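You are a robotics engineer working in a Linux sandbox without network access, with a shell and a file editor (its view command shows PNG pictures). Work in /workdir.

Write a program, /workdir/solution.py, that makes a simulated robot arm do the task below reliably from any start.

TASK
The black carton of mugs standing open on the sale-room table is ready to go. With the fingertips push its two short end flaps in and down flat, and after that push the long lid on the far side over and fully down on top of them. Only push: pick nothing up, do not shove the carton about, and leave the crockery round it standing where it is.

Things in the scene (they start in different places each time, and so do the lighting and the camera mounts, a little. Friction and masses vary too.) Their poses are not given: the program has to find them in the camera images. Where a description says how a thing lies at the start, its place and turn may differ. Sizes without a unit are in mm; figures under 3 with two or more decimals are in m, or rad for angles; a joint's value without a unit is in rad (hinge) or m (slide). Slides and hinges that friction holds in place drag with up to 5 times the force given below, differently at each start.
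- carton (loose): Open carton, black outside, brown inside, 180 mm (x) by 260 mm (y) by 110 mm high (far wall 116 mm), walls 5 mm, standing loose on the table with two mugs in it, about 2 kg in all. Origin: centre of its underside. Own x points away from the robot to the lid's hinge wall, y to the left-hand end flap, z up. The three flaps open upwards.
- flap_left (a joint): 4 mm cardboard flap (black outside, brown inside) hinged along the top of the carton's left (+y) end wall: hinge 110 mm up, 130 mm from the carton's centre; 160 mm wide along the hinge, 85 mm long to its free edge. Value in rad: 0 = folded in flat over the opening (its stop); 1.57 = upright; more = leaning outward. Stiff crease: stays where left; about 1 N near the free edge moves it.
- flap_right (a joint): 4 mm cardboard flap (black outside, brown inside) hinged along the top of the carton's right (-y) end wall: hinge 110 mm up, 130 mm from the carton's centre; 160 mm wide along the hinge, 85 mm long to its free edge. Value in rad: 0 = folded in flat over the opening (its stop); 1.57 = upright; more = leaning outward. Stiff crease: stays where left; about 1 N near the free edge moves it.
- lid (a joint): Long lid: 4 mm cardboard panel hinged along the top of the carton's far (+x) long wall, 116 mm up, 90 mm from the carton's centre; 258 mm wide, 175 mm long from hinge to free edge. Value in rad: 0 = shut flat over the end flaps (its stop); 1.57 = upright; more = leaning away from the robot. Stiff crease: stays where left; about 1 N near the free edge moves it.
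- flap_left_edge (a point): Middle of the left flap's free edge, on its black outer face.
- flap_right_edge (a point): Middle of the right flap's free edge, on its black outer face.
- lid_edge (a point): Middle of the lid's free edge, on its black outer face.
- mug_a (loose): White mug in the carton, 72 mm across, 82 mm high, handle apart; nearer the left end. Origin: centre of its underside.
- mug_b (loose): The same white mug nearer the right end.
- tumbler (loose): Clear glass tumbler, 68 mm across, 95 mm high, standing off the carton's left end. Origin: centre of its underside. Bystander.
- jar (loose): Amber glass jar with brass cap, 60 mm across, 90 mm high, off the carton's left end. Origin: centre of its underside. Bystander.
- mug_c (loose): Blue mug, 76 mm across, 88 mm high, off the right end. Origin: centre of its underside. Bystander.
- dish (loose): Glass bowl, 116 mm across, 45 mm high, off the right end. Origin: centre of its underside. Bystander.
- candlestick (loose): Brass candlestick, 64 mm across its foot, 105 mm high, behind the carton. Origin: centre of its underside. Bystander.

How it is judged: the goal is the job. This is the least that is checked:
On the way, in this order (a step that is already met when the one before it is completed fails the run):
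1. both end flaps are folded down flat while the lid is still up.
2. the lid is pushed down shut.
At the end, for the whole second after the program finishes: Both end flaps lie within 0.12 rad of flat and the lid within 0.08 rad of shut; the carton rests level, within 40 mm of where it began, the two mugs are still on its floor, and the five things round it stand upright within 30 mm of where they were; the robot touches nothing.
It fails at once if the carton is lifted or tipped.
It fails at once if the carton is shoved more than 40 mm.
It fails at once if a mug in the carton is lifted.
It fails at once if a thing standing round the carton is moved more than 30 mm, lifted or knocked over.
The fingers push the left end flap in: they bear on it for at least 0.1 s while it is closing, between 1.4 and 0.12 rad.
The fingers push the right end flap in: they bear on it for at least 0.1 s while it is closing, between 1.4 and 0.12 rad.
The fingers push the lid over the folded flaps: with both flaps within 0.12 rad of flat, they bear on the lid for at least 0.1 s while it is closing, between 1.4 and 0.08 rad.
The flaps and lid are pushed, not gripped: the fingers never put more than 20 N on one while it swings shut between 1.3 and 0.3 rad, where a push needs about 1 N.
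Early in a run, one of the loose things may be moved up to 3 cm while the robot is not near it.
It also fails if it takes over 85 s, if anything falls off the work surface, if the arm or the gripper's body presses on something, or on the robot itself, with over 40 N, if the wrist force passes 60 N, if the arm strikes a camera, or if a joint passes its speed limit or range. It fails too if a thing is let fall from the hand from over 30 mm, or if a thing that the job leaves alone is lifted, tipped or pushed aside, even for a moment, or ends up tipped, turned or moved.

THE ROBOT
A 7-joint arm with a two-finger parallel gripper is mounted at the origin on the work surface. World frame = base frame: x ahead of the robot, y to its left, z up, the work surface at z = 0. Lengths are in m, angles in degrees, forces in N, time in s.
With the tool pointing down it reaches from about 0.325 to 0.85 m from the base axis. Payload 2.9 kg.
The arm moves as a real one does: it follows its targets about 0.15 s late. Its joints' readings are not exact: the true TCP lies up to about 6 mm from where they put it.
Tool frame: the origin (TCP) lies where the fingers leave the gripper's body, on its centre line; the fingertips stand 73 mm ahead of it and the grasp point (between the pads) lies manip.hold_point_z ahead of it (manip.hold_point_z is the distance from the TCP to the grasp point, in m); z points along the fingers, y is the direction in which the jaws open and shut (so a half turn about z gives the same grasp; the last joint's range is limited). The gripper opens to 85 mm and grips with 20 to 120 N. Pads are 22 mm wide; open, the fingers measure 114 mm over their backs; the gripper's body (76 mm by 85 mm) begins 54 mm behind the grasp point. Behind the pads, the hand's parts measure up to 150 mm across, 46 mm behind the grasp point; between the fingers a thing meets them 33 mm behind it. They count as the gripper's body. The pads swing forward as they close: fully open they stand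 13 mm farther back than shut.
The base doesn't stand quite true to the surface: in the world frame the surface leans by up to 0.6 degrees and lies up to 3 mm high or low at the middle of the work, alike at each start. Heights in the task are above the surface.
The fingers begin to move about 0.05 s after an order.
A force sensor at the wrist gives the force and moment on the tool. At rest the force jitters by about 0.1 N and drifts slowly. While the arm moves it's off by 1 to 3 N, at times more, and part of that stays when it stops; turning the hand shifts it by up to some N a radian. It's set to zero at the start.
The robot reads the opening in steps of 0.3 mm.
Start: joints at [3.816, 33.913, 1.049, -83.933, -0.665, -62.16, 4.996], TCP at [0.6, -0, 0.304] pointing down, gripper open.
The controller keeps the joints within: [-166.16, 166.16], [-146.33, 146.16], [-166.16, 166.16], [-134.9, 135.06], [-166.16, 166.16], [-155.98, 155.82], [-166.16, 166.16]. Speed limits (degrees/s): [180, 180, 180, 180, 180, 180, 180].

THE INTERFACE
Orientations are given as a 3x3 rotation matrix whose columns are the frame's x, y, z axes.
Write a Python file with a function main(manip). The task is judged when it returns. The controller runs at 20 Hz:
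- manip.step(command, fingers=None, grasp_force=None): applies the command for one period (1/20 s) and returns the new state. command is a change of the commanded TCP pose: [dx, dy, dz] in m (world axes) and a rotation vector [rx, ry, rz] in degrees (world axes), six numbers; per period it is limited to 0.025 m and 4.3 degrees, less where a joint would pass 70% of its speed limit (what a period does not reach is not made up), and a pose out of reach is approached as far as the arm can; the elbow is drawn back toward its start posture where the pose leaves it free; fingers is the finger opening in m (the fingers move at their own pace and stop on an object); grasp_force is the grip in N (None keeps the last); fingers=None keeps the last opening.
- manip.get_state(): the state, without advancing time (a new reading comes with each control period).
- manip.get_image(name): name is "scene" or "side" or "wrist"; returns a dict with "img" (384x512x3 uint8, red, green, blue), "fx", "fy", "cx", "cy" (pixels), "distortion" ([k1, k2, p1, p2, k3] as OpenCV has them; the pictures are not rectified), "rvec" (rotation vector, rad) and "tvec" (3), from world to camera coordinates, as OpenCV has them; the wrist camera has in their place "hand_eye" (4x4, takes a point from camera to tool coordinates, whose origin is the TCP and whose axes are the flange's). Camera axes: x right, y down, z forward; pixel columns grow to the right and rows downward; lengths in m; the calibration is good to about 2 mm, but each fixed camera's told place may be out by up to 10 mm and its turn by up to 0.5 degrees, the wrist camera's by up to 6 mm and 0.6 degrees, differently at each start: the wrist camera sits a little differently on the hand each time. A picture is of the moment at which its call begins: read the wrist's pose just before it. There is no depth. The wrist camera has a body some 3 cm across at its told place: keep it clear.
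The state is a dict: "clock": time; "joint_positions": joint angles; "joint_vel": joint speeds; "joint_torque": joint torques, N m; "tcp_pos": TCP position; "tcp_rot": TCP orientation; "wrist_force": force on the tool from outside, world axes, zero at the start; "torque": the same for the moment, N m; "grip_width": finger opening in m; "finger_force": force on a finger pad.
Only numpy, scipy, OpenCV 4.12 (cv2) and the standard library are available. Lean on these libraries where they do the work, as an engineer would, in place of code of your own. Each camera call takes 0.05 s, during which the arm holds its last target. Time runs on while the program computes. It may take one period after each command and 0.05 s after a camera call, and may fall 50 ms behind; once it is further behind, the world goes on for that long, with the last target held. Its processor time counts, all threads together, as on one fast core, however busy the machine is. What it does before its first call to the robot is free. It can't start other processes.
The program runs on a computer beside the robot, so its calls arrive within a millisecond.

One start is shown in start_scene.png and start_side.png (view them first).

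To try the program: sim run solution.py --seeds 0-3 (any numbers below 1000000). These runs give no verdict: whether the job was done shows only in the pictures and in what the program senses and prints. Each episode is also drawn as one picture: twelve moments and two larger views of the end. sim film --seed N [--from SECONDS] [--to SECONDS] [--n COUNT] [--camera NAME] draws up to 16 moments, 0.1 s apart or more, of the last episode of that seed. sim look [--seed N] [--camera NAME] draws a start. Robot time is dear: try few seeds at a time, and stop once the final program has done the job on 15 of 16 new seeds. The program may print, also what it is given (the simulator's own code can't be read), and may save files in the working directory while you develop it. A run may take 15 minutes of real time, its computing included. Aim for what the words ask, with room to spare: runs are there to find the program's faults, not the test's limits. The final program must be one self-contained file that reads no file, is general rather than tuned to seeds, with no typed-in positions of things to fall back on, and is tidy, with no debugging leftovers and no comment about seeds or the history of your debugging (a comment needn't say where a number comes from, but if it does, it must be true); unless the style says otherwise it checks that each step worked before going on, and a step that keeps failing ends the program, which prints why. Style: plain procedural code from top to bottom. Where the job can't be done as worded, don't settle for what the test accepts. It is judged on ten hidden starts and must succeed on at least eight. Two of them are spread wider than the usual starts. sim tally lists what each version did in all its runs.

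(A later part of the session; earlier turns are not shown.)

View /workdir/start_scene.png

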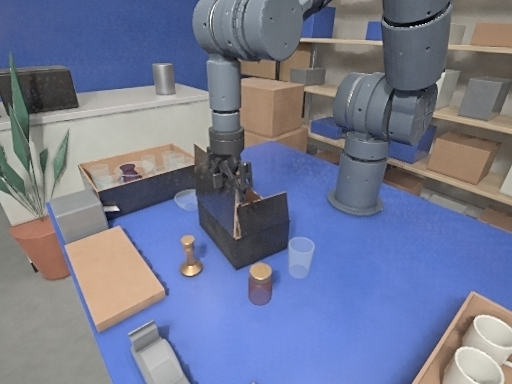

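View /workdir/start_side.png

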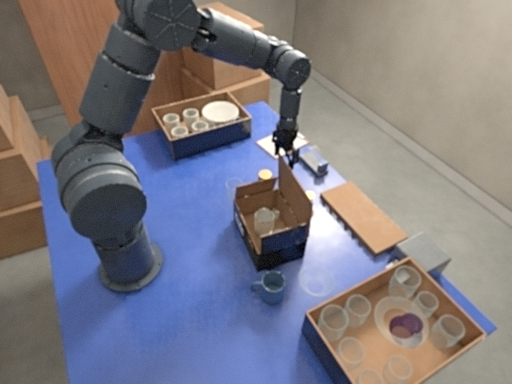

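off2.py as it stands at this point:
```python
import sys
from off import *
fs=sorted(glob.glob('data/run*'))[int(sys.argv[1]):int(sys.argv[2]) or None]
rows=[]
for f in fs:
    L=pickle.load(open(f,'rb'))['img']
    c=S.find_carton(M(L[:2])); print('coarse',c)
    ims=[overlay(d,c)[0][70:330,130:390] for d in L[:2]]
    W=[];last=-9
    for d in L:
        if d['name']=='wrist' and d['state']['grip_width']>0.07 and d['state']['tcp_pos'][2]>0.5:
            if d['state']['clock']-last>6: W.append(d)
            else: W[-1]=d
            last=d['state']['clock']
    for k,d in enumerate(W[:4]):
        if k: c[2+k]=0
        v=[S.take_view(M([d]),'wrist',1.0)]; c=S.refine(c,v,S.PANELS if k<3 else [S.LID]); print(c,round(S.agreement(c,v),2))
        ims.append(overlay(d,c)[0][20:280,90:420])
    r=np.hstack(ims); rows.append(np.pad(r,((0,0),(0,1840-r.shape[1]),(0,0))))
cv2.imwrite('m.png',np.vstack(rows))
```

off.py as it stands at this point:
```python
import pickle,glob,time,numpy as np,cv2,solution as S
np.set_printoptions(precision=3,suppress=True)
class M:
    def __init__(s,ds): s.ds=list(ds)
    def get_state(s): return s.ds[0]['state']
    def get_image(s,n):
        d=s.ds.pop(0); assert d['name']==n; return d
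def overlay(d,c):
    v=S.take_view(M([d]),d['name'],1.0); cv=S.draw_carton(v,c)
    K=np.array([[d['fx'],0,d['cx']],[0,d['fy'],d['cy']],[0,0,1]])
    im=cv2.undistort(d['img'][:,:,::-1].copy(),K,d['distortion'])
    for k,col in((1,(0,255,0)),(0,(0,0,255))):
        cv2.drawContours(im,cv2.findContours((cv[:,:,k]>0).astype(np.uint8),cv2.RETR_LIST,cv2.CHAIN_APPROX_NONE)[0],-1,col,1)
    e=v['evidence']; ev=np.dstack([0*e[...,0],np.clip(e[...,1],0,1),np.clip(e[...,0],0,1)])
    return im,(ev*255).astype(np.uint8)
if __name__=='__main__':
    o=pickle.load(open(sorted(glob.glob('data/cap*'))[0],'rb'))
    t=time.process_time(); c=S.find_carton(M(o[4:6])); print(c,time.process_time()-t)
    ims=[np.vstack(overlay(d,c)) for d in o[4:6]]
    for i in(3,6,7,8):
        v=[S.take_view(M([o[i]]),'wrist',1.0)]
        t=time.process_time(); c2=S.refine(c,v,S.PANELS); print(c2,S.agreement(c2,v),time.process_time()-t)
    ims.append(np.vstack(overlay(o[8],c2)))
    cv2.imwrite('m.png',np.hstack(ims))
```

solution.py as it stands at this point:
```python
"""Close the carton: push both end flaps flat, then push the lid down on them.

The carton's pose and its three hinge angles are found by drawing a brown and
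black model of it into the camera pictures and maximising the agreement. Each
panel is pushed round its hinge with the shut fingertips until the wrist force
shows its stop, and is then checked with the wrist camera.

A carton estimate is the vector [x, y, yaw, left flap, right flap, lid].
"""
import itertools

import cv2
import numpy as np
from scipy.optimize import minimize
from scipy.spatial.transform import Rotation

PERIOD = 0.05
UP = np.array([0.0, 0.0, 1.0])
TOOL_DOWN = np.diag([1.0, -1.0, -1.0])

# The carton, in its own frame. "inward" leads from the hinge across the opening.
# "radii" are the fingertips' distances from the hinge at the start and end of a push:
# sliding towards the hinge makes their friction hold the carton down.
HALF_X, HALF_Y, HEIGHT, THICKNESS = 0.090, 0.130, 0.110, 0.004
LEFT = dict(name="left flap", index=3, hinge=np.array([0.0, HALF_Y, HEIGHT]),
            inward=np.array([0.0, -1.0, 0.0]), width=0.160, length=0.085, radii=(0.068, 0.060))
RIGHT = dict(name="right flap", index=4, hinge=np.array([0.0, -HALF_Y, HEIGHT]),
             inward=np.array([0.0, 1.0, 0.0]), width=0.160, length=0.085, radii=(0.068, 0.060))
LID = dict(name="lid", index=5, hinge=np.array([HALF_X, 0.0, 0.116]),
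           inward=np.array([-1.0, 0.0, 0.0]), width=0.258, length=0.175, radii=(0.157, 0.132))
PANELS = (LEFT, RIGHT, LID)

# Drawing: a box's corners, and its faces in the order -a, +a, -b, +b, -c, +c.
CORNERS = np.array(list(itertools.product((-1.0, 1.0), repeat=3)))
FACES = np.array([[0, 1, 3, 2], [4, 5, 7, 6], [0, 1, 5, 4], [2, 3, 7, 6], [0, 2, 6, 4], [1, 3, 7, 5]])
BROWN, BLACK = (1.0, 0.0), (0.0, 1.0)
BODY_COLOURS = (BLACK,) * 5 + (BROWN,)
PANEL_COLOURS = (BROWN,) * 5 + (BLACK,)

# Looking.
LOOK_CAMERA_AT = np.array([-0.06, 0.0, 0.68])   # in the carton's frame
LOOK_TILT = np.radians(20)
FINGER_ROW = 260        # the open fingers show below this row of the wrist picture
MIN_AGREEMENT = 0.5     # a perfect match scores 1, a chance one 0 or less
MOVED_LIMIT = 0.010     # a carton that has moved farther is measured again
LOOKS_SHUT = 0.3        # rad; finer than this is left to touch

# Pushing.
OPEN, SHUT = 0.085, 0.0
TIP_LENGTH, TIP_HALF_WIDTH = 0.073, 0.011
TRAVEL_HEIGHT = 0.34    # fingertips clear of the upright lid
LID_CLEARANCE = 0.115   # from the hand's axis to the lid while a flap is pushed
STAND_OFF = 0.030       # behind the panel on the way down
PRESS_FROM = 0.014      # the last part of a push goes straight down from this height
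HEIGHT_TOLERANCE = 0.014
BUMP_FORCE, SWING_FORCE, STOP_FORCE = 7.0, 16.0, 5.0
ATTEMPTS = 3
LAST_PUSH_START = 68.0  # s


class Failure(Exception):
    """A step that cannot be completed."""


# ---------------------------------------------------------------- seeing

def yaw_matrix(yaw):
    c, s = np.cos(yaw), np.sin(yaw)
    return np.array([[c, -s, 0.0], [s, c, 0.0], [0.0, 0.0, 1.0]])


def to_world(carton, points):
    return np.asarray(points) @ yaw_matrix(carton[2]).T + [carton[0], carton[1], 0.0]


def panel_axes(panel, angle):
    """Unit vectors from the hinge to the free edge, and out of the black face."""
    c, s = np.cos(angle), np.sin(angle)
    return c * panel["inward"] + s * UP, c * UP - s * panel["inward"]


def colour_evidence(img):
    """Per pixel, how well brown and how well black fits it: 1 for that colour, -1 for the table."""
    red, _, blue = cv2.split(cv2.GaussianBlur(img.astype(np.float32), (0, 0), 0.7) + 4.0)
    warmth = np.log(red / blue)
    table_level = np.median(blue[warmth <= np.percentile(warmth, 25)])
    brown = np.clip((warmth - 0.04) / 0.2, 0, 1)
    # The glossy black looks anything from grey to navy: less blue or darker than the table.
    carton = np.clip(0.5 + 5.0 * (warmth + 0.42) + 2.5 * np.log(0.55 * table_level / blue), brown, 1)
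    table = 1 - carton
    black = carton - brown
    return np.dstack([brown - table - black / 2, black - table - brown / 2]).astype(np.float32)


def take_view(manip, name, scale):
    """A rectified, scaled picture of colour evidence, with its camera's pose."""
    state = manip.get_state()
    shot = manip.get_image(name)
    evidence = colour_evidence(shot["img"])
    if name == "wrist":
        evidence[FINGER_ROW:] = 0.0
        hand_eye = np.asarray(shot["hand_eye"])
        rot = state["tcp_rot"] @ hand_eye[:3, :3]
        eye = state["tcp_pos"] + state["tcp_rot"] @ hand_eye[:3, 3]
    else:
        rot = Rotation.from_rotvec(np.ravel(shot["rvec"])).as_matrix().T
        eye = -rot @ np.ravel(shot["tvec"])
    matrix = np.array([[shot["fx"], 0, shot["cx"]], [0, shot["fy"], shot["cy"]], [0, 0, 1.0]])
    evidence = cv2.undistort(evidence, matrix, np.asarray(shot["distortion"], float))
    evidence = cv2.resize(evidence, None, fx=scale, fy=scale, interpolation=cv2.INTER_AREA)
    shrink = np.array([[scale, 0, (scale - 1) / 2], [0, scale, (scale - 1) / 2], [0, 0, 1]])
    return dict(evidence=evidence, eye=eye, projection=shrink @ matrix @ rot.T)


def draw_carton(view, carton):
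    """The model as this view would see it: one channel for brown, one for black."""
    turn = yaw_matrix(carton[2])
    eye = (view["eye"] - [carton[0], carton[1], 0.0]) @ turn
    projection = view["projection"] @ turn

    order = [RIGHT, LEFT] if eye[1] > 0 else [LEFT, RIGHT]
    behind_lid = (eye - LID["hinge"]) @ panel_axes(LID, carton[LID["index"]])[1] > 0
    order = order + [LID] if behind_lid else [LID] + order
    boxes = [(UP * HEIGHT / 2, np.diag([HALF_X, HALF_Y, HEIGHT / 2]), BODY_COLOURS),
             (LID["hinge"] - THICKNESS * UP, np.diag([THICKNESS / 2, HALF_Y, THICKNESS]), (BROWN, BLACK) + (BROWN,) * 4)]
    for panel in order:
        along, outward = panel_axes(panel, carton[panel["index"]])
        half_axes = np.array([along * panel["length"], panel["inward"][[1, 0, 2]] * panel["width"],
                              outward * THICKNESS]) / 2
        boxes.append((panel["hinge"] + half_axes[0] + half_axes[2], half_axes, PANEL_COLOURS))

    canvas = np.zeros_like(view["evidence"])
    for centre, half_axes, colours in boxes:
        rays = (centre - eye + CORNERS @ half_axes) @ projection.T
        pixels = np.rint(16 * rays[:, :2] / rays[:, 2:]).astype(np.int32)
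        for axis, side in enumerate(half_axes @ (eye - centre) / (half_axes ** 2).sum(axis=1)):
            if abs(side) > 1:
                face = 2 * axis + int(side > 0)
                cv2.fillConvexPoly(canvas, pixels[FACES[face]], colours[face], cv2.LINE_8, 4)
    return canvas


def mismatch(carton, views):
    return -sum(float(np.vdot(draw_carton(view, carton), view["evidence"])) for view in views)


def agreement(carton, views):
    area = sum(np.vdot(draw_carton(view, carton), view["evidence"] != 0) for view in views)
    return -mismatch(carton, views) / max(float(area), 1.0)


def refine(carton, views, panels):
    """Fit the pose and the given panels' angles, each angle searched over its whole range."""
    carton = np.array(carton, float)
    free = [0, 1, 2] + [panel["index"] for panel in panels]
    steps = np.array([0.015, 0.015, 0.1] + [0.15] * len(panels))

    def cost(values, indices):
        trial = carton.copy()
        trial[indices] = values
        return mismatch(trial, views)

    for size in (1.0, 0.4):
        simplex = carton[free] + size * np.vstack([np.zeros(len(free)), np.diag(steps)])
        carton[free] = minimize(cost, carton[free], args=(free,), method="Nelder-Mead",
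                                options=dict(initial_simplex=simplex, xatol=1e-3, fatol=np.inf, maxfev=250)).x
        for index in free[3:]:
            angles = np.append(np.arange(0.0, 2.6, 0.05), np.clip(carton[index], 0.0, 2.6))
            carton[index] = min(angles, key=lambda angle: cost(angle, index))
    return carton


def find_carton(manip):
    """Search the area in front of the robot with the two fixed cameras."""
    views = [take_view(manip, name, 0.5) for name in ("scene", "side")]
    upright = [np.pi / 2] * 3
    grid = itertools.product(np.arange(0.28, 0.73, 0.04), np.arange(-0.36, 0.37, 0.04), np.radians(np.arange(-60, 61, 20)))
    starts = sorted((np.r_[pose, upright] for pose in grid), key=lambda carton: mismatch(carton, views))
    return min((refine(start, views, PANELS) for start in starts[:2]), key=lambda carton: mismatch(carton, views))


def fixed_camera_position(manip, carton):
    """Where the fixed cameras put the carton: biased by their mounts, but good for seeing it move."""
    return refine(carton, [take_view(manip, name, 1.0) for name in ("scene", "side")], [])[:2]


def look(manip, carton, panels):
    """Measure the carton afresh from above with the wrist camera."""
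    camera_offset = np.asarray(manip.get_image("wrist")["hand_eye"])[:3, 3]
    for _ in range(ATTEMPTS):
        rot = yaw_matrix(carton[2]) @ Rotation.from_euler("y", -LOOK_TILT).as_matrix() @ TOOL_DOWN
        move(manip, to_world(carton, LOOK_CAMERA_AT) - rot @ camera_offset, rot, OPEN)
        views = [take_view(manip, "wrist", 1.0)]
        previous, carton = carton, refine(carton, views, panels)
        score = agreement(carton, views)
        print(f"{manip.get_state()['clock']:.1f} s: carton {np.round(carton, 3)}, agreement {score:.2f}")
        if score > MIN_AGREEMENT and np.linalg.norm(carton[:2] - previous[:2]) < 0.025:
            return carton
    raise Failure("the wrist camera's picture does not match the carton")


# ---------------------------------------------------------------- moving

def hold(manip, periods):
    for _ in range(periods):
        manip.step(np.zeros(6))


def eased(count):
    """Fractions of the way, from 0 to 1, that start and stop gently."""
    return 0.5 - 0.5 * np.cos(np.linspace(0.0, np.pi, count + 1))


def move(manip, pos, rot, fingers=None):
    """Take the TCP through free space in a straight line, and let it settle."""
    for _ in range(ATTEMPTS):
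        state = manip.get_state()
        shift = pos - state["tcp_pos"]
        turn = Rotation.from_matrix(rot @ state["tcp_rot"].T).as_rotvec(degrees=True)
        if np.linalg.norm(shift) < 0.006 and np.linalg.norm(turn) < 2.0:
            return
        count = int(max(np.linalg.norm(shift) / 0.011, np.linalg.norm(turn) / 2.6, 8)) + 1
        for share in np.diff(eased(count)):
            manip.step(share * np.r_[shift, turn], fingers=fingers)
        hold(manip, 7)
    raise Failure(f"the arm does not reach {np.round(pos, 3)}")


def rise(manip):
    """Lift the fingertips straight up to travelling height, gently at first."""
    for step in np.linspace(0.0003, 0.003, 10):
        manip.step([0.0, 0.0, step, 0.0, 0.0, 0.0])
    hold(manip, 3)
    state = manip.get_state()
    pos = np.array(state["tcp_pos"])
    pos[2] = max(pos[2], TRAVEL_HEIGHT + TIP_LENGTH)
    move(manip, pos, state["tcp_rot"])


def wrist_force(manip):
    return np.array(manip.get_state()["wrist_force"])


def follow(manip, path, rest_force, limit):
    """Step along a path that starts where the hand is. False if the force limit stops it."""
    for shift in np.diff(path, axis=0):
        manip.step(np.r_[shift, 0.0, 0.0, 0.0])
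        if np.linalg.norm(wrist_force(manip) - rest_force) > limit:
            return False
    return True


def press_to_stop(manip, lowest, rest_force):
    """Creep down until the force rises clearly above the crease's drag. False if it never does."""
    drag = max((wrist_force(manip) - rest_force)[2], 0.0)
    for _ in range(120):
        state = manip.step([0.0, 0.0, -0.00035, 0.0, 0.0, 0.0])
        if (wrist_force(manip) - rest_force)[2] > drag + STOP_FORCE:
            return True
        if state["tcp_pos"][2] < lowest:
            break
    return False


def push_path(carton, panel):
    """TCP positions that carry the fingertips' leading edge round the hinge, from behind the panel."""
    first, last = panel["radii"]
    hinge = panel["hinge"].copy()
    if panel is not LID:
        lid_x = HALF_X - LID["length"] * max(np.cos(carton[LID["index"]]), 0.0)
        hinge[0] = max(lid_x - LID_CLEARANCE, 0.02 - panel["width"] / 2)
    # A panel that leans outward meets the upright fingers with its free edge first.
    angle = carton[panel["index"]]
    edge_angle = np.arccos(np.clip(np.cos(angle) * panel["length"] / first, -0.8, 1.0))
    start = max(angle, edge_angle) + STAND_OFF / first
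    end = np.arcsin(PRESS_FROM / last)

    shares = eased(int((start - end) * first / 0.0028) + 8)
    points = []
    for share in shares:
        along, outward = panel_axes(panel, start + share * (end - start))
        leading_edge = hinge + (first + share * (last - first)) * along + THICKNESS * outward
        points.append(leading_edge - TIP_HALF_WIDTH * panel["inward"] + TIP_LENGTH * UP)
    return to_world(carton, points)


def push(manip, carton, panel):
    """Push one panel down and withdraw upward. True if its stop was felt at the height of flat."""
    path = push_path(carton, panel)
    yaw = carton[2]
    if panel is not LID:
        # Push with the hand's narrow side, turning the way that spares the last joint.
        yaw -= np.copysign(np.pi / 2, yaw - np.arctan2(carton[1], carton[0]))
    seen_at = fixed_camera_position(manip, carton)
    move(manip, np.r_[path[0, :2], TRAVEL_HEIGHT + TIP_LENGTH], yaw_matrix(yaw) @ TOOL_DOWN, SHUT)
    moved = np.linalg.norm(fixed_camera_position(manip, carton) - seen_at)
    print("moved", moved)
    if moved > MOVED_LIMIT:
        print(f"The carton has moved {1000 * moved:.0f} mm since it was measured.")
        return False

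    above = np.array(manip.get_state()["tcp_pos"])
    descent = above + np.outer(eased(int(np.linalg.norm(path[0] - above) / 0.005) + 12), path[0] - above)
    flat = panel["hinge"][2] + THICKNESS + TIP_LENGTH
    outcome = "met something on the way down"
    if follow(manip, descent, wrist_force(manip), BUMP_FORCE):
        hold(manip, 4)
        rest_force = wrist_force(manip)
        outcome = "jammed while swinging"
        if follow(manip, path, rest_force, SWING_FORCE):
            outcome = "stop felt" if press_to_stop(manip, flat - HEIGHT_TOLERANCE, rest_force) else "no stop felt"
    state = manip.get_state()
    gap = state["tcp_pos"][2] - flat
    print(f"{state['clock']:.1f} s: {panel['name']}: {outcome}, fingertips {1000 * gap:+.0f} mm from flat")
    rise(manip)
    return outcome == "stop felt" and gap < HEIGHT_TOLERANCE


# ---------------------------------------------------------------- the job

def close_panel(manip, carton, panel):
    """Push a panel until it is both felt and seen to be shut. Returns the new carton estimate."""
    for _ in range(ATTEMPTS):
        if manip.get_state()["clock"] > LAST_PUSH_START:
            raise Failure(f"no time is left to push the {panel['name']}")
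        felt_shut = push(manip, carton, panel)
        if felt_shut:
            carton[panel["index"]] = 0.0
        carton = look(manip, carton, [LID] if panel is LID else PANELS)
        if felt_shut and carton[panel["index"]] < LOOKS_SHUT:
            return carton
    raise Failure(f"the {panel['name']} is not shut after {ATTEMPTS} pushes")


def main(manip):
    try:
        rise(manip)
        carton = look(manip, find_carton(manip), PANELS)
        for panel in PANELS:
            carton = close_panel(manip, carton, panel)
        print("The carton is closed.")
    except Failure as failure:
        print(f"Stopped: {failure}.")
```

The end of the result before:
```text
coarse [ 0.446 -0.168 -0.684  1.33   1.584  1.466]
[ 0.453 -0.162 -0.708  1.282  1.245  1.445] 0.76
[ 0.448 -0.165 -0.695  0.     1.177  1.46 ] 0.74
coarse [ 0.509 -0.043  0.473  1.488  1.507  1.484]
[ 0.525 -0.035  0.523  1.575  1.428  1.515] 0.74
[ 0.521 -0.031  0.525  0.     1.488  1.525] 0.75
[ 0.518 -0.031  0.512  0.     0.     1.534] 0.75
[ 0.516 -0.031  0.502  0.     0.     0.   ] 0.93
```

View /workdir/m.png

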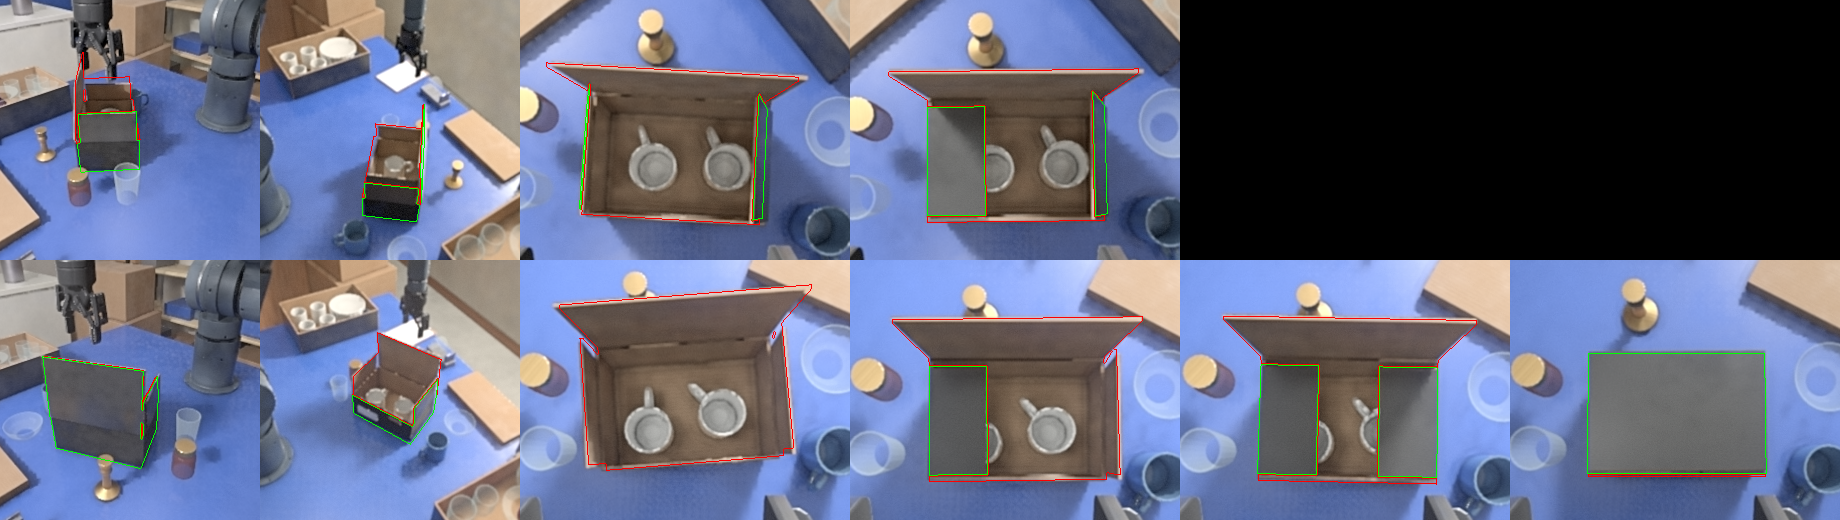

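```bash
cd /workdir; sed -i 's/for size in (1.0, 0.4):/for size in (1.0, -0.7, 0.5, -0.3):/; s/xatol=1e-3, fatol=np.inf, maxfev=250/xatol=1e-3, fatol=np.inf, maxfev=300/' solution.py; time python3 off2.py 0 0; cat solution.py tail.txt > dev.py; sim run dev.py --seeds 3,6,22,17
```

```text
coarse [ 0.446 -0.168 -0.684  1.304  1.578  1.465]
[ 0.454 -0.162 -0.709  1.28   1.248  1.443] 0.76
[ 0.448 -0.165 -0.694  0.     1.174  1.457] 0.74
coarse [ 0.509 -0.043  0.474  1.468  1.5    1.48 ]
[ 0.524 -0.033  0.52   1.553  1.446  1.513] 0.74
[ 0.521 -0.031  0.527  0.045  1.474  1.521] 0.75
[ 0.518 -0.03   0.515  0.     0.034  1.534] 0.75
[ 0.516 -0.031  0.503  0.     0.034  0.   ] 0.93
seed 3: ran (48.26 s, 2.01 s of it while the program computed)
  peaks (forces smoothed over 0.04 s; joint_speed as a share of its limit): {'wrist_N': 19.3, 'joint_speed': 0.69}
  printed:
    4.8 s: carton [ 0.453 -0.163 -0.705  1.299  1.234  1.443], agreement 0.76
    moved 0.00028608710417051626
    13.8 s: left flap: stop felt, fingertips +3 mm from flat
    19.1 s: carton [ 0.447 -0.165 -0.696  0.     1.177  1.46 ], agreement 0.74
    moved 0.00017455874598224118
    27.5 s: right flap: stop felt, fingertips +3 mm from flat
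    32.8 s: carton [ 0.446 -0.166 -0.7    0.07   0.05   1.465], agreement 0.83
    moved 0.0013492118092373996
    42.7 s: lid: stop felt, fingertips +3 mm from flat
    46.9 s: carton [ 0.447 -0.168 -0.7    0.07   0.05   0.035], agreement 0.95
    The carton is closed.
seed 6: ran (51.28 s, 2.17 s of it while the program computed)
  peaks (forces smoothed over 0.04 s; joint_speed as a share of its limit): {'wrist_N': 17.42, 'joint_speed': 0.7}
  printed:
    4.9 s: carton [0.451 0.062 0.002 1.438 1.8   1.562], agreement 0.80
    moved 0.0004861983680695067
    14.2 s: left flap: stop felt, fingertips +2 mm from flat
    19.4 s: carton [0.449 0.064 0.006 0.047 1.818 1.573], agreement 0.85
    moved 0.0009618685791809728
    29.7 s: right flap: stop felt, fingertips +2 mm from flat
    35.0 s: carton [0.449 0.063 0.011 0.073 0.05  1.575], agreement 0.84
    moved 0.001052869112630897
    45.7 s: lid: stop felt, fingertips +2 mm from flat
    49.9 s: carton [0.45  0.062 0.009 0.073 0.05  0.025], agreement 0.95
    The carton is closed.
seed 22: ran (38.32 s, 2.07 s of it while the program computed)
  peaks (forces smoothed over 0.04 s; joint_speed as a share of its limit): {'wrist_N': 17.52, 'joint_speed': 0.52}
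  printed:
    4.7 s: carton [ 0.522 -0.067  0.101  1.265  1.565  1.695], agreement 0.79
    moved 0.0017509595781775
    13.5 s: left flap: stop felt, fingertips +3 mm from flat
    18.8 s: carton [ 0.521 -0.062  0.091  0.016  1.629  1.697], agreement 0.81
    moved 0.00024779067454679544
    28.1 s: right flap: stop felt, fingertips +4 mm from flat
    33.4 s: carton [ 0.52  -0.062  0.088  0.     0.     1.7  ], agreement 0.85
    Stopped: the arm does not reach [ 0.676 -0.049  0.413].
seed 17: ran (49.89 s, 2.24 s of it while the program computed)
  peaks (forces smoothed over 0.04 s; joint_speed as a share of its limit): {'wrist_N': 21.51, 'joint_speed': 0.51}
  printed:
    4.8 s: carton [ 0.481 -0.034 -0.044  1.55   1.313  1.589], agreement 0.79
    moved 0.002491197165409427
    14.1 s: left flap: stop felt, fingertips +2 mm from flat
    19.4 s: carton [ 0.48  -0.034 -0.034  0.051  1.299  1.598], agreement 0.80
    moved 0.0008152666035715453
    28.3 s: right flap: stop felt, fingertips +3 mm from flat
    33.5 s: carton [ 0.477 -0.035 -0.04   0.056  0.     1.611], agreement 0.87
    moved 0.0005249483778657627
    44.3 s: lid: stop felt, fingertips +3 mm from flat
    48.5 s: carton [ 0.48  -0.036 -0.041  0.056  0.     0.038], agreement 0.95
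    The carton is closed.
seed 3 drawn, picture: /workdir/pics/film_7_3.png
seed 6 drawn, picture: /workdir/pics/film_7_6.png
seed 17 drawn, picture: /workdir/pics/film_7_17.png
seed 22 drawn, picture: /workdir/pics/film_7_22.png
4 run

real	0m4.346s
user	0m4.815s
sys	0m0.163s
```

```bash
cd /workdir; python3 - <<'E'
import pickle,glob,numpy as np
from scipy.spatial.transform import Rotation as R
np.set_printoptions(precision=3,suppress=True,linewidth=170)
for f in sorted(glob.glob('/workdir/data/run*'))[2:]:
    L=pickle.load(open(f,'rb')); st=L['st']
    J=np.array([s['joint_positions'] for s in st]); print(st[-1]['clock'],J.min(0).round(),J.max(0).round())
    if st[-1]['clock']<40:
        for s in st[-100::4]: print(round(s['clock'],2),s['tcp_pos'],np.round(s['joint_positions']),R.from_matrix(s['tcp_rot']@np.diag([1,-1,-1])).as_rotvec(degrees=True).round(1),s['wrist_force'].round(1))
E
python3 off2.py 2 0
```

View /workdir/m.png

View /workdir/pics/film_7_3.png

```text
36.9167 [ -17.   -6.  -15. -107.   -5.  -84.  -10.] [ 19.  38.   9. -59.   7. -39.  99.]
31.52 [ 0.484 -0.138  0.435] [ -8.  17.  -3. -90.  -1. -71.  62.] [ -0.4  -2.5 -71.8] [0.6 0.3 0.6]
31.73 [ 0.473 -0.125  0.46 ] [ -7.  12.  -2. -92.  -2. -70.  51.] [ -0.1  -5.8 -59.2] [-0.1 -0.   0.4]
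31.93 [ 0.459 -0.11   0.491] [ -5.   7.  -1. -94.  -2. -70.  38.] [  0.2  -9.5 -44.3] [-1.4 -0.5 -0.4]
32.12 [ 0.445 -0.098  0.523] [ -4.   2.  -1. -95.  -2. -70.  24.] [ -0.  -13.2 -28.8] [ 1.7  0.3 -0.4]
32.33 [ 0.435 -0.08   0.55 ] [ -3.  -1.  -1. -95.  -1. -70.  11.] [  0.2 -16.7 -14.4] [0.7 0.5 0.2]
32.52 [ 0.423 -0.07   0.569] [ -1.  -4.  -2. -94.   1. -71.  -0.] [  0.3 -18.4  -3.6] [-0.1  0.5  0.1]
32.73 [ 0.417 -0.064  0.582] [  0.  -5.  -3. -94.   2. -72.  -7.] [  0.3 -19.6   2.9] [-0.5  0.1  0. ]
32.92 [ 0.414 -0.061  0.587] [  1.  -5.  -4. -93.   2. -73.  -8.] [  0.6 -19.9   4.8] [ 0.4 -0.1 -0.5]
33.57 [ 0.414 -0.059  0.59 ] [  2.  -5.  -5. -92.   2. -73.  -9.] [  0.9 -20.1   5.1] [ 0.1 -0.4 -0.2]
33.77 [ 0.416 -0.059  0.59 ] [  2.  -5.  -5. -92.   2. -73.  -9.] [  0.9 -20.    5.1] [-1.1 -0.4  1.2]
33.97 [ 0.438 -0.058  0.571] [  2.  -1.  -5. -91.   2. -73.  -9.] [  0.8 -17.4   5.2] [0.4 0.3 0.4]
34.17 [ 0.481 -0.054  0.542] [  1.   6.  -4. -87.   2. -73.  -8.] [  0.7 -14.    5.4] [-0.3  0.1  0.5]
34.37 [ 0.539 -0.049  0.505] [  0.  15.  -2. -82.   2. -73.  -7.] [  0.9 -10.5   5.4] [ 1.1 -0.5 -0.6]
34.57 [ 0.594 -0.047  0.465] [ -1.  24.   1. -75.   0. -76.  -6.] [ 0.7 -6.   5.4] [ 0.7  0.5 -0.4]
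34.77 [ 0.64  -0.044  0.431] [ -3.  32.   4. -67.  -2. -79.  -4.] [ 0.5 -2.3  5.4] [ 0.  -1.1 -0.8]
34.97 [ 0.669 -0.043  0.408] [ -3.  37.   7. -61.  -4. -83.  -3.] [0.5 0.1 5.4] [ 0.3  0.  -0.6]
35.17 [ 0.676 -0.045  0.407] [ -4.  38.   8. -59.  -5. -84.  -2.] [0.2 0.5 5.3] [-0.2 -0.7  0.8]
35.37 [ 0.676 -0.048  0.407] [ -4.  38.   8. -59.  -5. -84.  -2.] [0.1 0.5 5.1] [ 0.  -0.1 -0. ]
35.57 [ 0.676 -0.049  0.412] [ -4.  38.   8. -59.  -5. -84.  -2.] [0.  0.1 5. ] [0.1 0.2 0.2]
35.77 [ 0.676 -0.05   0.418] [ -4.  37.   8. -59.  -5. -84.  -2.] [-0.1 -0.4  4.9] [0.  0.  0.3]
35.97 [ 0.676 -0.05   0.42 ] [ -4.  37.   8. -59.  -5. -84.  -2.] [-0.1 -0.6  4.9] [-0.  -0.2 -0. ]
36.17 [ 0.676 -0.05   0.42 ] [ -4.  37.   8. -59.  -5. -84.  -2.] [-0.1 -0.6  4.9] [ 0.1 -0.2  0.1]
36.37 [ 0.676 -0.05   0.42 ] [ -4.  37.   9. -59.  -5. -84.  -2.] [-0.1 -0.5  4.9] [-0.1 -0.5  0.6]
36.57 [ 0.675 -0.049  0.417] [ -4.  37.   9. -60.  -5. -84.  -2.] [-0.1 -0.2  5. ] [-0.1 -0.3  0.6]
36.77 [ 0.674 -0.049  0.416] [ -4.  37.   9. -60.  -5. -84.  -2.] [-0.1 -0.1  5. ] [-0.1 -0.3  0.3]
46.7083 [ -21.   -9.  -25. -117.  -16.  -77.  -90.] [ 17.  34.   3. -75.  10. -33.  49.]
48.35 [ -11.  -12.  -18. -112.   -9.  -78.   -3.] [ 25.  34.   3. -70.   7. -36. 115.]
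49.7333 [  -3.  -15.  -28. -116.  -12.  -77. -108.] [ 40.  34.   3. -75.   9. -33.  32.]
coarse [ 0.514 -0.061  0.065  1.264  1.6    1.698]
[ 0.522 -0.067  0.101  1.265  1.565  1.695] 0.79
[ 0.521 -0.062  0.091  0.016  1.629  1.697] 0.81
[ 0.52  -0.062  0.088  0.     0.     1.7  ] 0.85
coarse [ 0.447 -0.167 -0.689  1.294  1.6    1.456]
[ 0.453 -0.163 -0.705  1.299  1.234  1.443] 0.76
[ 0.447 -0.165 -0.696  0.     1.177  1.46 ] 0.74
[ 0.446 -0.166 -0.7    0.07   0.05   1.465] 0.83
[ 0.447 -0.168 -0.7    0.07   0.05   0.035] 0.95
coarse [ 0.474 -0.038 -0.064  1.581  1.534  1.598]
[ 0.481 -0.034 -0.044  1.55   1.313  1.589] 0.79
[ 0.48  -0.034 -0.034  0.051  1.299  1.598] 0.8
[ 0.477 -0.035 -0.04   0.056  0.     1.611] 0.87
[ 0.48  -0.036 -0.041  0.056  0.     0.038] 0.95
coarse [ 0.454  0.057 -0.004  1.5    1.7    1.546]
[0.451 0.062 0.002 1.438 1.8   1.562] 0.8
[0.449 0.064 0.006 0.047 1.818 1.573] 0.85
[0.449 0.063 0.011 0.073 0.05  1.575] 0.84
[0.45  0.062 0.009 0.073 0.05  0.025] 0.95
```

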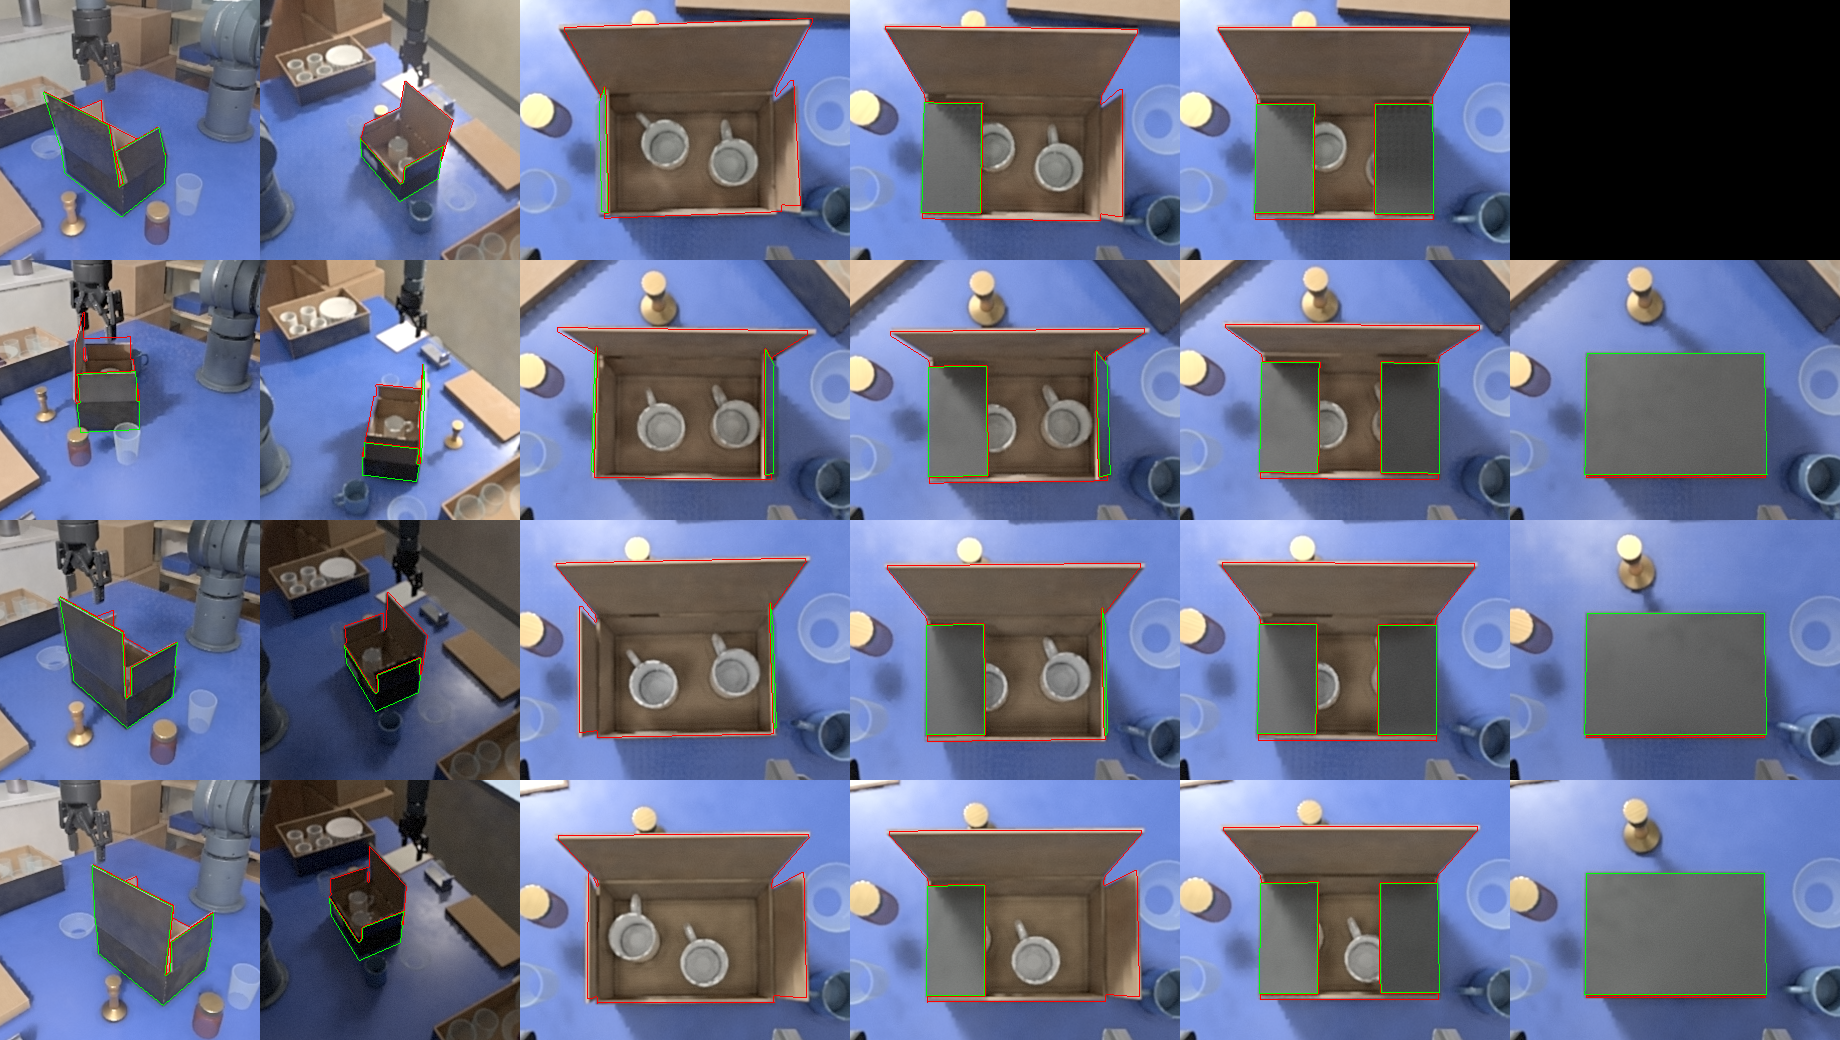

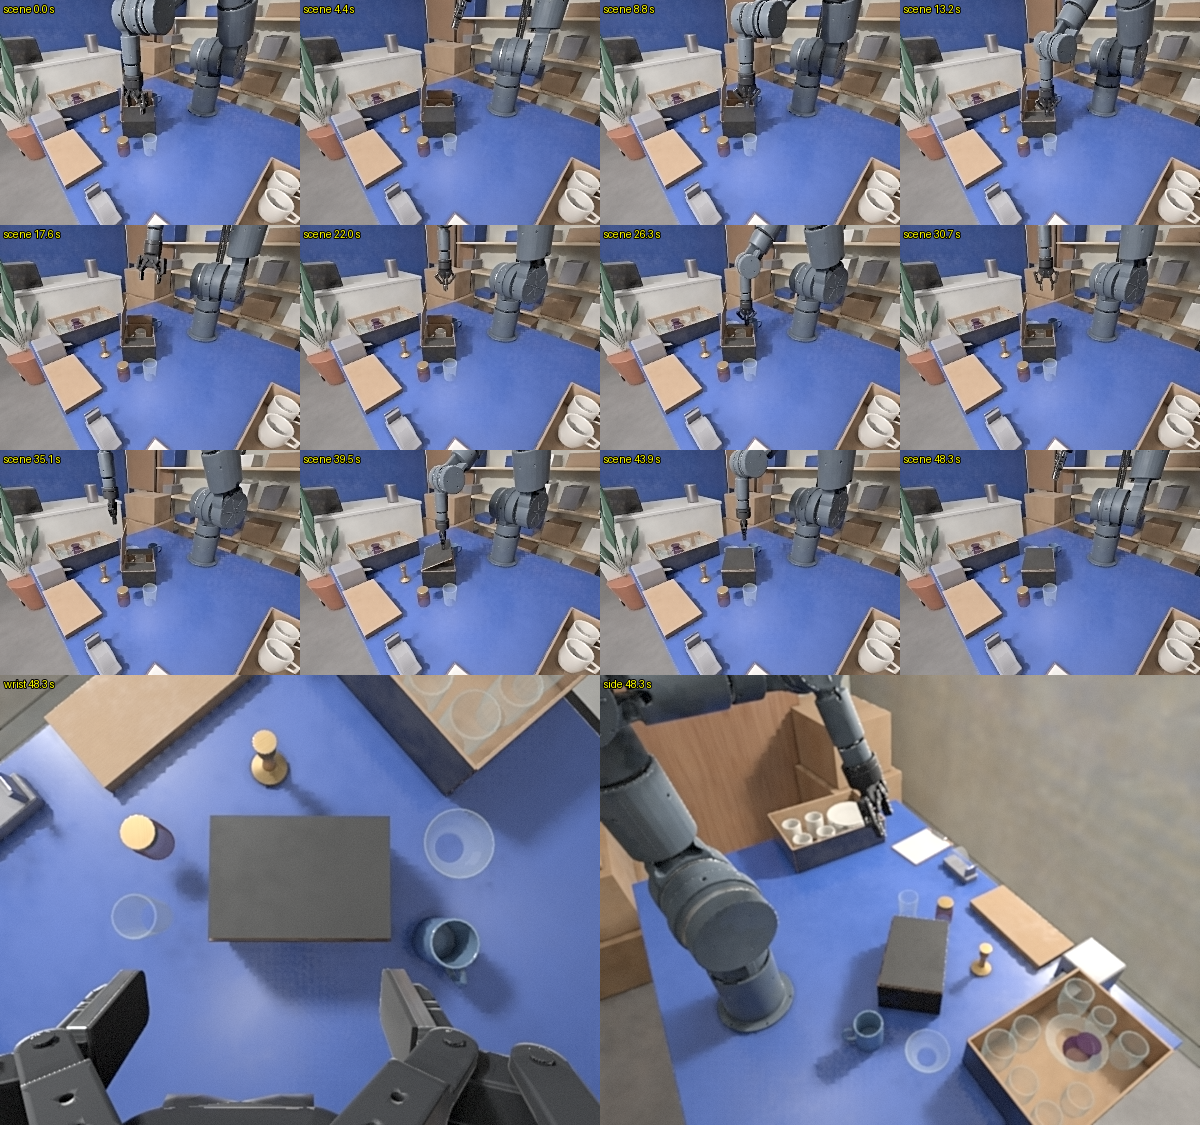

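```bash
cd /workdir; cat > trk.py <<'E'
import pickle,glob,sys,numpy as np,solution as S
from off import M
np.set_printoptions(precision=1,suppress=True,linewidth=170)
for f in sorted(glob.glob('/workdir/data/run*'))[int(sys.argv[1]):]:
    L=pickle.load(open(f,'rb')); st=L['st']; I=L['img']
    c=S.find_carton(M(I[:2])); W=[d for d in I if d['name']=='wrist' and d['state']['grip_width']>0.07 and d['state']['tcp_pos'][2]>0.5]
    c=S.refine(c,[S.take_view(M([W[0]]),'wrist',1.0)],S.PANELS); print(f,c*100)
    P=np.array([s['tcp_pos']+s['tcp_rot'][:,2]*0.073 for s in st]); F=np.array([s['wrist_force'] for s in st]); g=np.array([s['grip_width'] for s in st])
    Q=(P-[c[0],c[1],0])@S.yaw_matrix(c[2])
    idx=np.where((g<0.02)&(Q[:,2]<0.30))[0]; segs=np.split(idx,np.where(np.diff(idx)>5)[0]+1)
    for seg,p in zip(segs,S.PANELS):
        seg=seg[:np.argmin(Q[seg,2])+1]
        d=Q[seg]+0.011*p['inward']-p['hinge']; a=np.arctan2(d[:,2],d@p['inward']); r=np.hypot(d[:,2],d@p['inward'])
        out=[]
        for A in(1.6,1.3,1.0,.7,.4,.15):
            k=np.where(a>A)[0]
            if len(k): k=k[-1]; out.append(f"{A}: r{r[k]*1000:.0f} F{np.linalg.norm(F[seg[k]]):.1f}")
        print('  ',p['name'],' | '.join(out),'max swing',np.linalg.norm(F[seg[a>0.25]],axis=1).max().round(1))
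E
python3 trk.py 2
```

```text
/workdir/data/run_1799213840366744838.pkl [ 52.2  -6.7  10.1 126.5 156.5 169.5]
   left flap 1.6: r68 F2.0 | 1.3: r66 F4.9 | 1.0: r64 F5.5 | 0.7: r62 F6.1 | 0.4: r62 F4.6 | 0.15: r58 F3.9 max swing 6.1
   right flap 1.6: r67 F1.6 | 1.3: r68 F3.8 | 1.0: r68 F4.0 | 0.7: r70 F4.6 | 0.4: r66 F4.6 | 0.15: r66 F4.4 max swing 4.9
/workdir/data/run_1799213846524058992.pkl [ 45.3 -16.3 -70.5 129.9 123.4 144.3]
   left flap 1.6: r65 F1.2 | 1.3: r68 F2.7 | 1.0: r67 F2.2 | 0.7: r66 F2.2 | 0.4: r63 F2.6 | 0.15: r59 F2.2 max swing 3.1
   right flap 1.6: r66 F1.0 | 1.3: r64 F0.6 | 1.0: r60 F6.0 | 0.7: r57 F6.9 | 0.4: r55 F5.9 | 0.15: r53 F6.3 max swing 6.9
   lid 1.6: r155 F1.2 | 1.3: r154 F4.4 | 1.0: r150 F4.0 | 0.7: r146 F4.1 | 0.4: r141 F3.7 | 0.15: r136 F3.7 max swing 5.2
/workdir/data/run_1799213847038839580.pkl [ 48.1  -3.4  -4.4 155.  131.3 158.9]
   left flap 1.6: r66 F3.5 | 1.3: r66 F5.4 | 1.0: r66 F4.7 | 0.7: r63 F6.0 | 0.4: r62 F7.2 | 0.15: r58 F7.3 max swing 7.6
   right flap 1.6: r67 F2.8 | 1.3: r66 F5.7 | 1.0: r66 F5.2 | 0.7: r62 F6.3 | 0.4: r60 F6.2 | 0.15: r56 F6.6 max swing 7.4
   lid 1.6: r156 F0.9 | 1.3: r153 F2.4 | 1.0: r150 F1.9 | 0.7: r146 F1.6 | 0.4: r141 F2.1 | 0.15: r137 F2.0 max swing 3.0
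/workdir/data/run_1799213847357111878.pkl [ 45.1   6.2   0.2 143.8 180.  156.2]
   left flap 1.6: r65 F3.3 | 1.3: r65 F4.9 | 1.0: r66 F5.4 | 0.7: r62 F4.6 | 0.4: r60 F4.8 | 0.15: r58 F5.9 max swing 5.9
   right flap 1.6: r64 F3.3 | 1.3: r64 F4.1 | 1.0: r64 F4.1 | 0.7: r61 F3.7 | 0.4: r61 F2.8 | 0.15: r60 F3.0 max swing 5.7
   lid 1.6: r156 F0.6 | 1.3: r153 F2.7 | 1.0: r148 F1.9 | 0.7: r145 F2.6 | 0.4: r139 F2.4 | 0.15: r135 F2.4 max swing 3.9
```

```bash
cd /workdir; python3 - <<'E'
s=open('solution.py').read()
def rep(a,b):
    global s
    assert s.count(a)==1,a
    s=s.replace(a,b)
a=s.index('def move('); b=s.index('def rise(')
s=s[:a]+'''def pose_error(manip, pos, rot):
    state = manip.get_state()
    return pos - state["tcp_pos"], Rotation.from_matrix(rot @ state["tcp_rot"].T).as_rotvec(degrees=True)


def move(manip, pos, rot, fingers=None):
    """Take the TCP through free space in a straight line, and let it settle."""
    shift, turn = pose_error(manip, pos, rot)
    for _ in range(ATTEMPTS):
        count = int(max(np.linalg.norm(shift) / 0.011, np.linalg.norm(turn) / 2.4, 8)) + 1
        for share in np.diff(eased(count)):
            manip.step(share * np.r_[shift, turn], fingers=fingers)
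        hold(manip, 7)
        shift, turn = pose_error(manip, pos, rot)
        if np.linalg.norm(shift) < ARRIVAL_TOLERANCE and np.linalg.norm(turn) < 3.0:
            return
    raise Failure(f"the arm does not reach {np.round(pos, 3)}")


'''+s[b:]
rep('''    print("moved", moved)\n''','')
rep('''    drag = max((wrist_force(manip) - rest_force)[2], 0.0)\n''','')
rep("> drag + STOP_FORCE","> STOP_FORCE")
rep('''HEIGHT_TOLERANCE = 0.014
BUMP_FORCE, SWING_FORCE, STOP_FORCE = 7.0, 16.0, 5.0
''','''HEIGHT_TOLERANCE = 0.014
ARRIVAL_TOLERANCE = 0.015
BUMP_FORCE = 7.0        # on the way down, where nothing should be touched
STOP_FORCE = 12.0       # more than the stiffest crease drags
JAM_FORCE = 16.0        # while a panel swings
''')
rep("rest_force, SWING_FORCE","rest_force, JAM_FORCE")
rep("LAST_PUSH_START = 68.0","LAST_PUSH_START = 66.0")
rep("MIN_AGREEMENT = 0.5 ","MIN_AGREEMENT = 0.4 ")
open('solution.py','w').write(s)
E
python3 - <<'E'
import sys; sys.path.insert(0,'/workdir')
from off import *
rng=np.random.default_rng(0)
for f in sorted(glob.glob('/workdir/data/run*')):
    I=pickle.load(open(f,'rb'))['img']; c=S.find_carton(M(I[:2]))
    W=[d for d in I if d['name']=='wrist' and d['state']['grip_width']>0.07 and d['state']['tcp_pos'][2]>0.5]
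    v=[S.take_view(M([W[0]]),'wrist',1.0)]; c0=S.refine(c,v,S.PANELS); e=[]
    for k in range(12):
        a=rng.uniform(0,7); e.append(S.refine(c0+np.r_[.045*np.cos(a),.045*np.sin(a),rng.normal(0,.1),rng.normal(0,.3,3)],v,S.PANELS)-c0)
    p=W[-1]['img'][130:180,190:215].reshape(-1,3).mean(0)
    print(np.abs(e).max(0),'top rgb',p.round())
E
cat solution.py tail.txt > dev.py; sim run dev.py --seeds 22,21,12,9
```

```text
[0.055 0.045 0.005 0.053 0.068 0.43 ] top rgb [88. 87. 85.]
[0.032 0.025 0.587 0.444 0.175 0.876] top rgb [111. 111. 111.]
[0.003 0.027 0.153 0.313 0.306 0.293] top rgb [94. 95. 94.]
[0.004 0.004 0.004 0.048 0.066 0.003] top rgb [108. 108. 107.]
[0.057 0.012 0.02  0.132 0.091 0.385] top rgb [105. 106. 106.]
[0.002 0.046 0.024 0.607 0.544 0.011] top rgb [110. 111. 110.]
seed 22: ran (48.4 s, 2.25 s of it while the program computed)
  peaks (forces smoothed over 0.04 s; joint_speed as a share of its limit): {'wrist_N': 21.49, 'joint_speed': 0.48}
  printed:
    4.7 s: carton [ 0.522 -0.067  0.101  1.265  1.565  1.695], agreement 0.79
    13.7 s: left flap: stop felt, fingertips +3 mm from flat
    18.3 s: carton [ 0.521 -0.063  0.093  0.05   1.616  1.694], agreement 0.81
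    27.6 s: right flap: stop felt, fingertips +4 mm from flat
    32.2 s: carton [ 0.52  -0.063  0.091  0.071  0.     1.705], agreement 0.85
    43.6 s: lid: stop felt, fingertips +3 mm from flat
    47.0 s: carton [ 0.52  -0.062  0.09   0.071  0.     0.   ], agreement 0.94
    The carton is closed.
seed 21: ran (49.22 s, 2.42 s of it while the program computed)
  peaks (forces smoothed over 0.04 s; joint_speed as a share of its limit): {'wrist_N': 23.15, 'joint_speed': 0.63}
  printed:
    5.1 s: carton [ 0.486  0.128 -0.424  1.692  1.479  1.591], agreement 0.83
    15.0 s: left flap: stop felt, fingertips +2 mm from flat
    19.6 s: carton [ 0.485  0.129 -0.424  0.     1.483  1.597], agreement 0.82
    28.9 s: right flap: stop felt, fingertips +2 mm from flat
    33.5 s: carton [ 0.483  0.129 -0.424  0.023  0.009  1.607], agreement 0.85
    44.4 s: lid: stop felt, fingertips +2 mm from flat
    47.8 s: carton [ 0.485  0.128 -0.424  0.023  0.009  0.017], agreement 0.95
    The carton is closed.
seed 12: ran (48.14 s, 2.34 s of it while the program computed)
  peaks (forces smoothed over 0.04 s; joint_speed as a share of its limit): {'wrist_N': 22.46, 'joint_speed': 0.6}
  printed:
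    5.1 s: carton [ 0.511  0.147 -0.071  1.683  1.312  1.437], agreement 0.77
    14.9 s: left flap: stop felt, fingertips +2 mm from flat
    19.5 s: carton [ 0.51   0.147 -0.066  0.     1.303  1.436], agreement 0.77
    28.4 s: right flap: stop felt, fingertips +2 mm from flat
    33.0 s: carton [ 0.508  0.145 -0.07   0.032  0.02   1.451], agreement 0.81
    43.4 s: lid: stop felt, fingertips +2 mm from flat
    46.7 s: carton [ 0.51   0.145 -0.074  0.032  0.02   0.026], agreement 0.95
    The carton is closed.
seed 9: ran (49.23 s, 2.38 s of it while the program computed)
  peaks (forces smoothed over 0.04 s; joint_speed as a share of its limit): {'wrist_N': 24.26, 'joint_speed': 0.66}
  printed:
    5.1 s: carton [ 0.485  0.073 -0.11   1.451  1.808  1.531], agreement 0.73
    14.5 s: left flap: stop felt, fingertips +2 mm from flat
    19.1 s: carton [ 0.484  0.074 -0.111  0.     1.821  1.542], agreement 0.74
    29.1 s: right flap: stop felt, fingertips +2 mm from flat
    33.8 s: carton [ 0.483  0.074 -0.111  0.     0.     1.547], agreement 0.71
    44.4 s: lid: stop felt, fingertips +2 mm from flat
    47.8 s: carton [ 0.482  0.075 -0.118  0.     0.     0.   ], agreement 0.95
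    The carton is closed.
seed 9 drawn, picture: /workdir/pics/film_11_9.png
seed 12 drawn, picture: /workdir/pics/film_11_12.png
seed 21 drawn, picture: /workdir/pics/film_11_21.png
seed 22 drawn, picture: /workdir/pics/film_11_22.png
4 run
```

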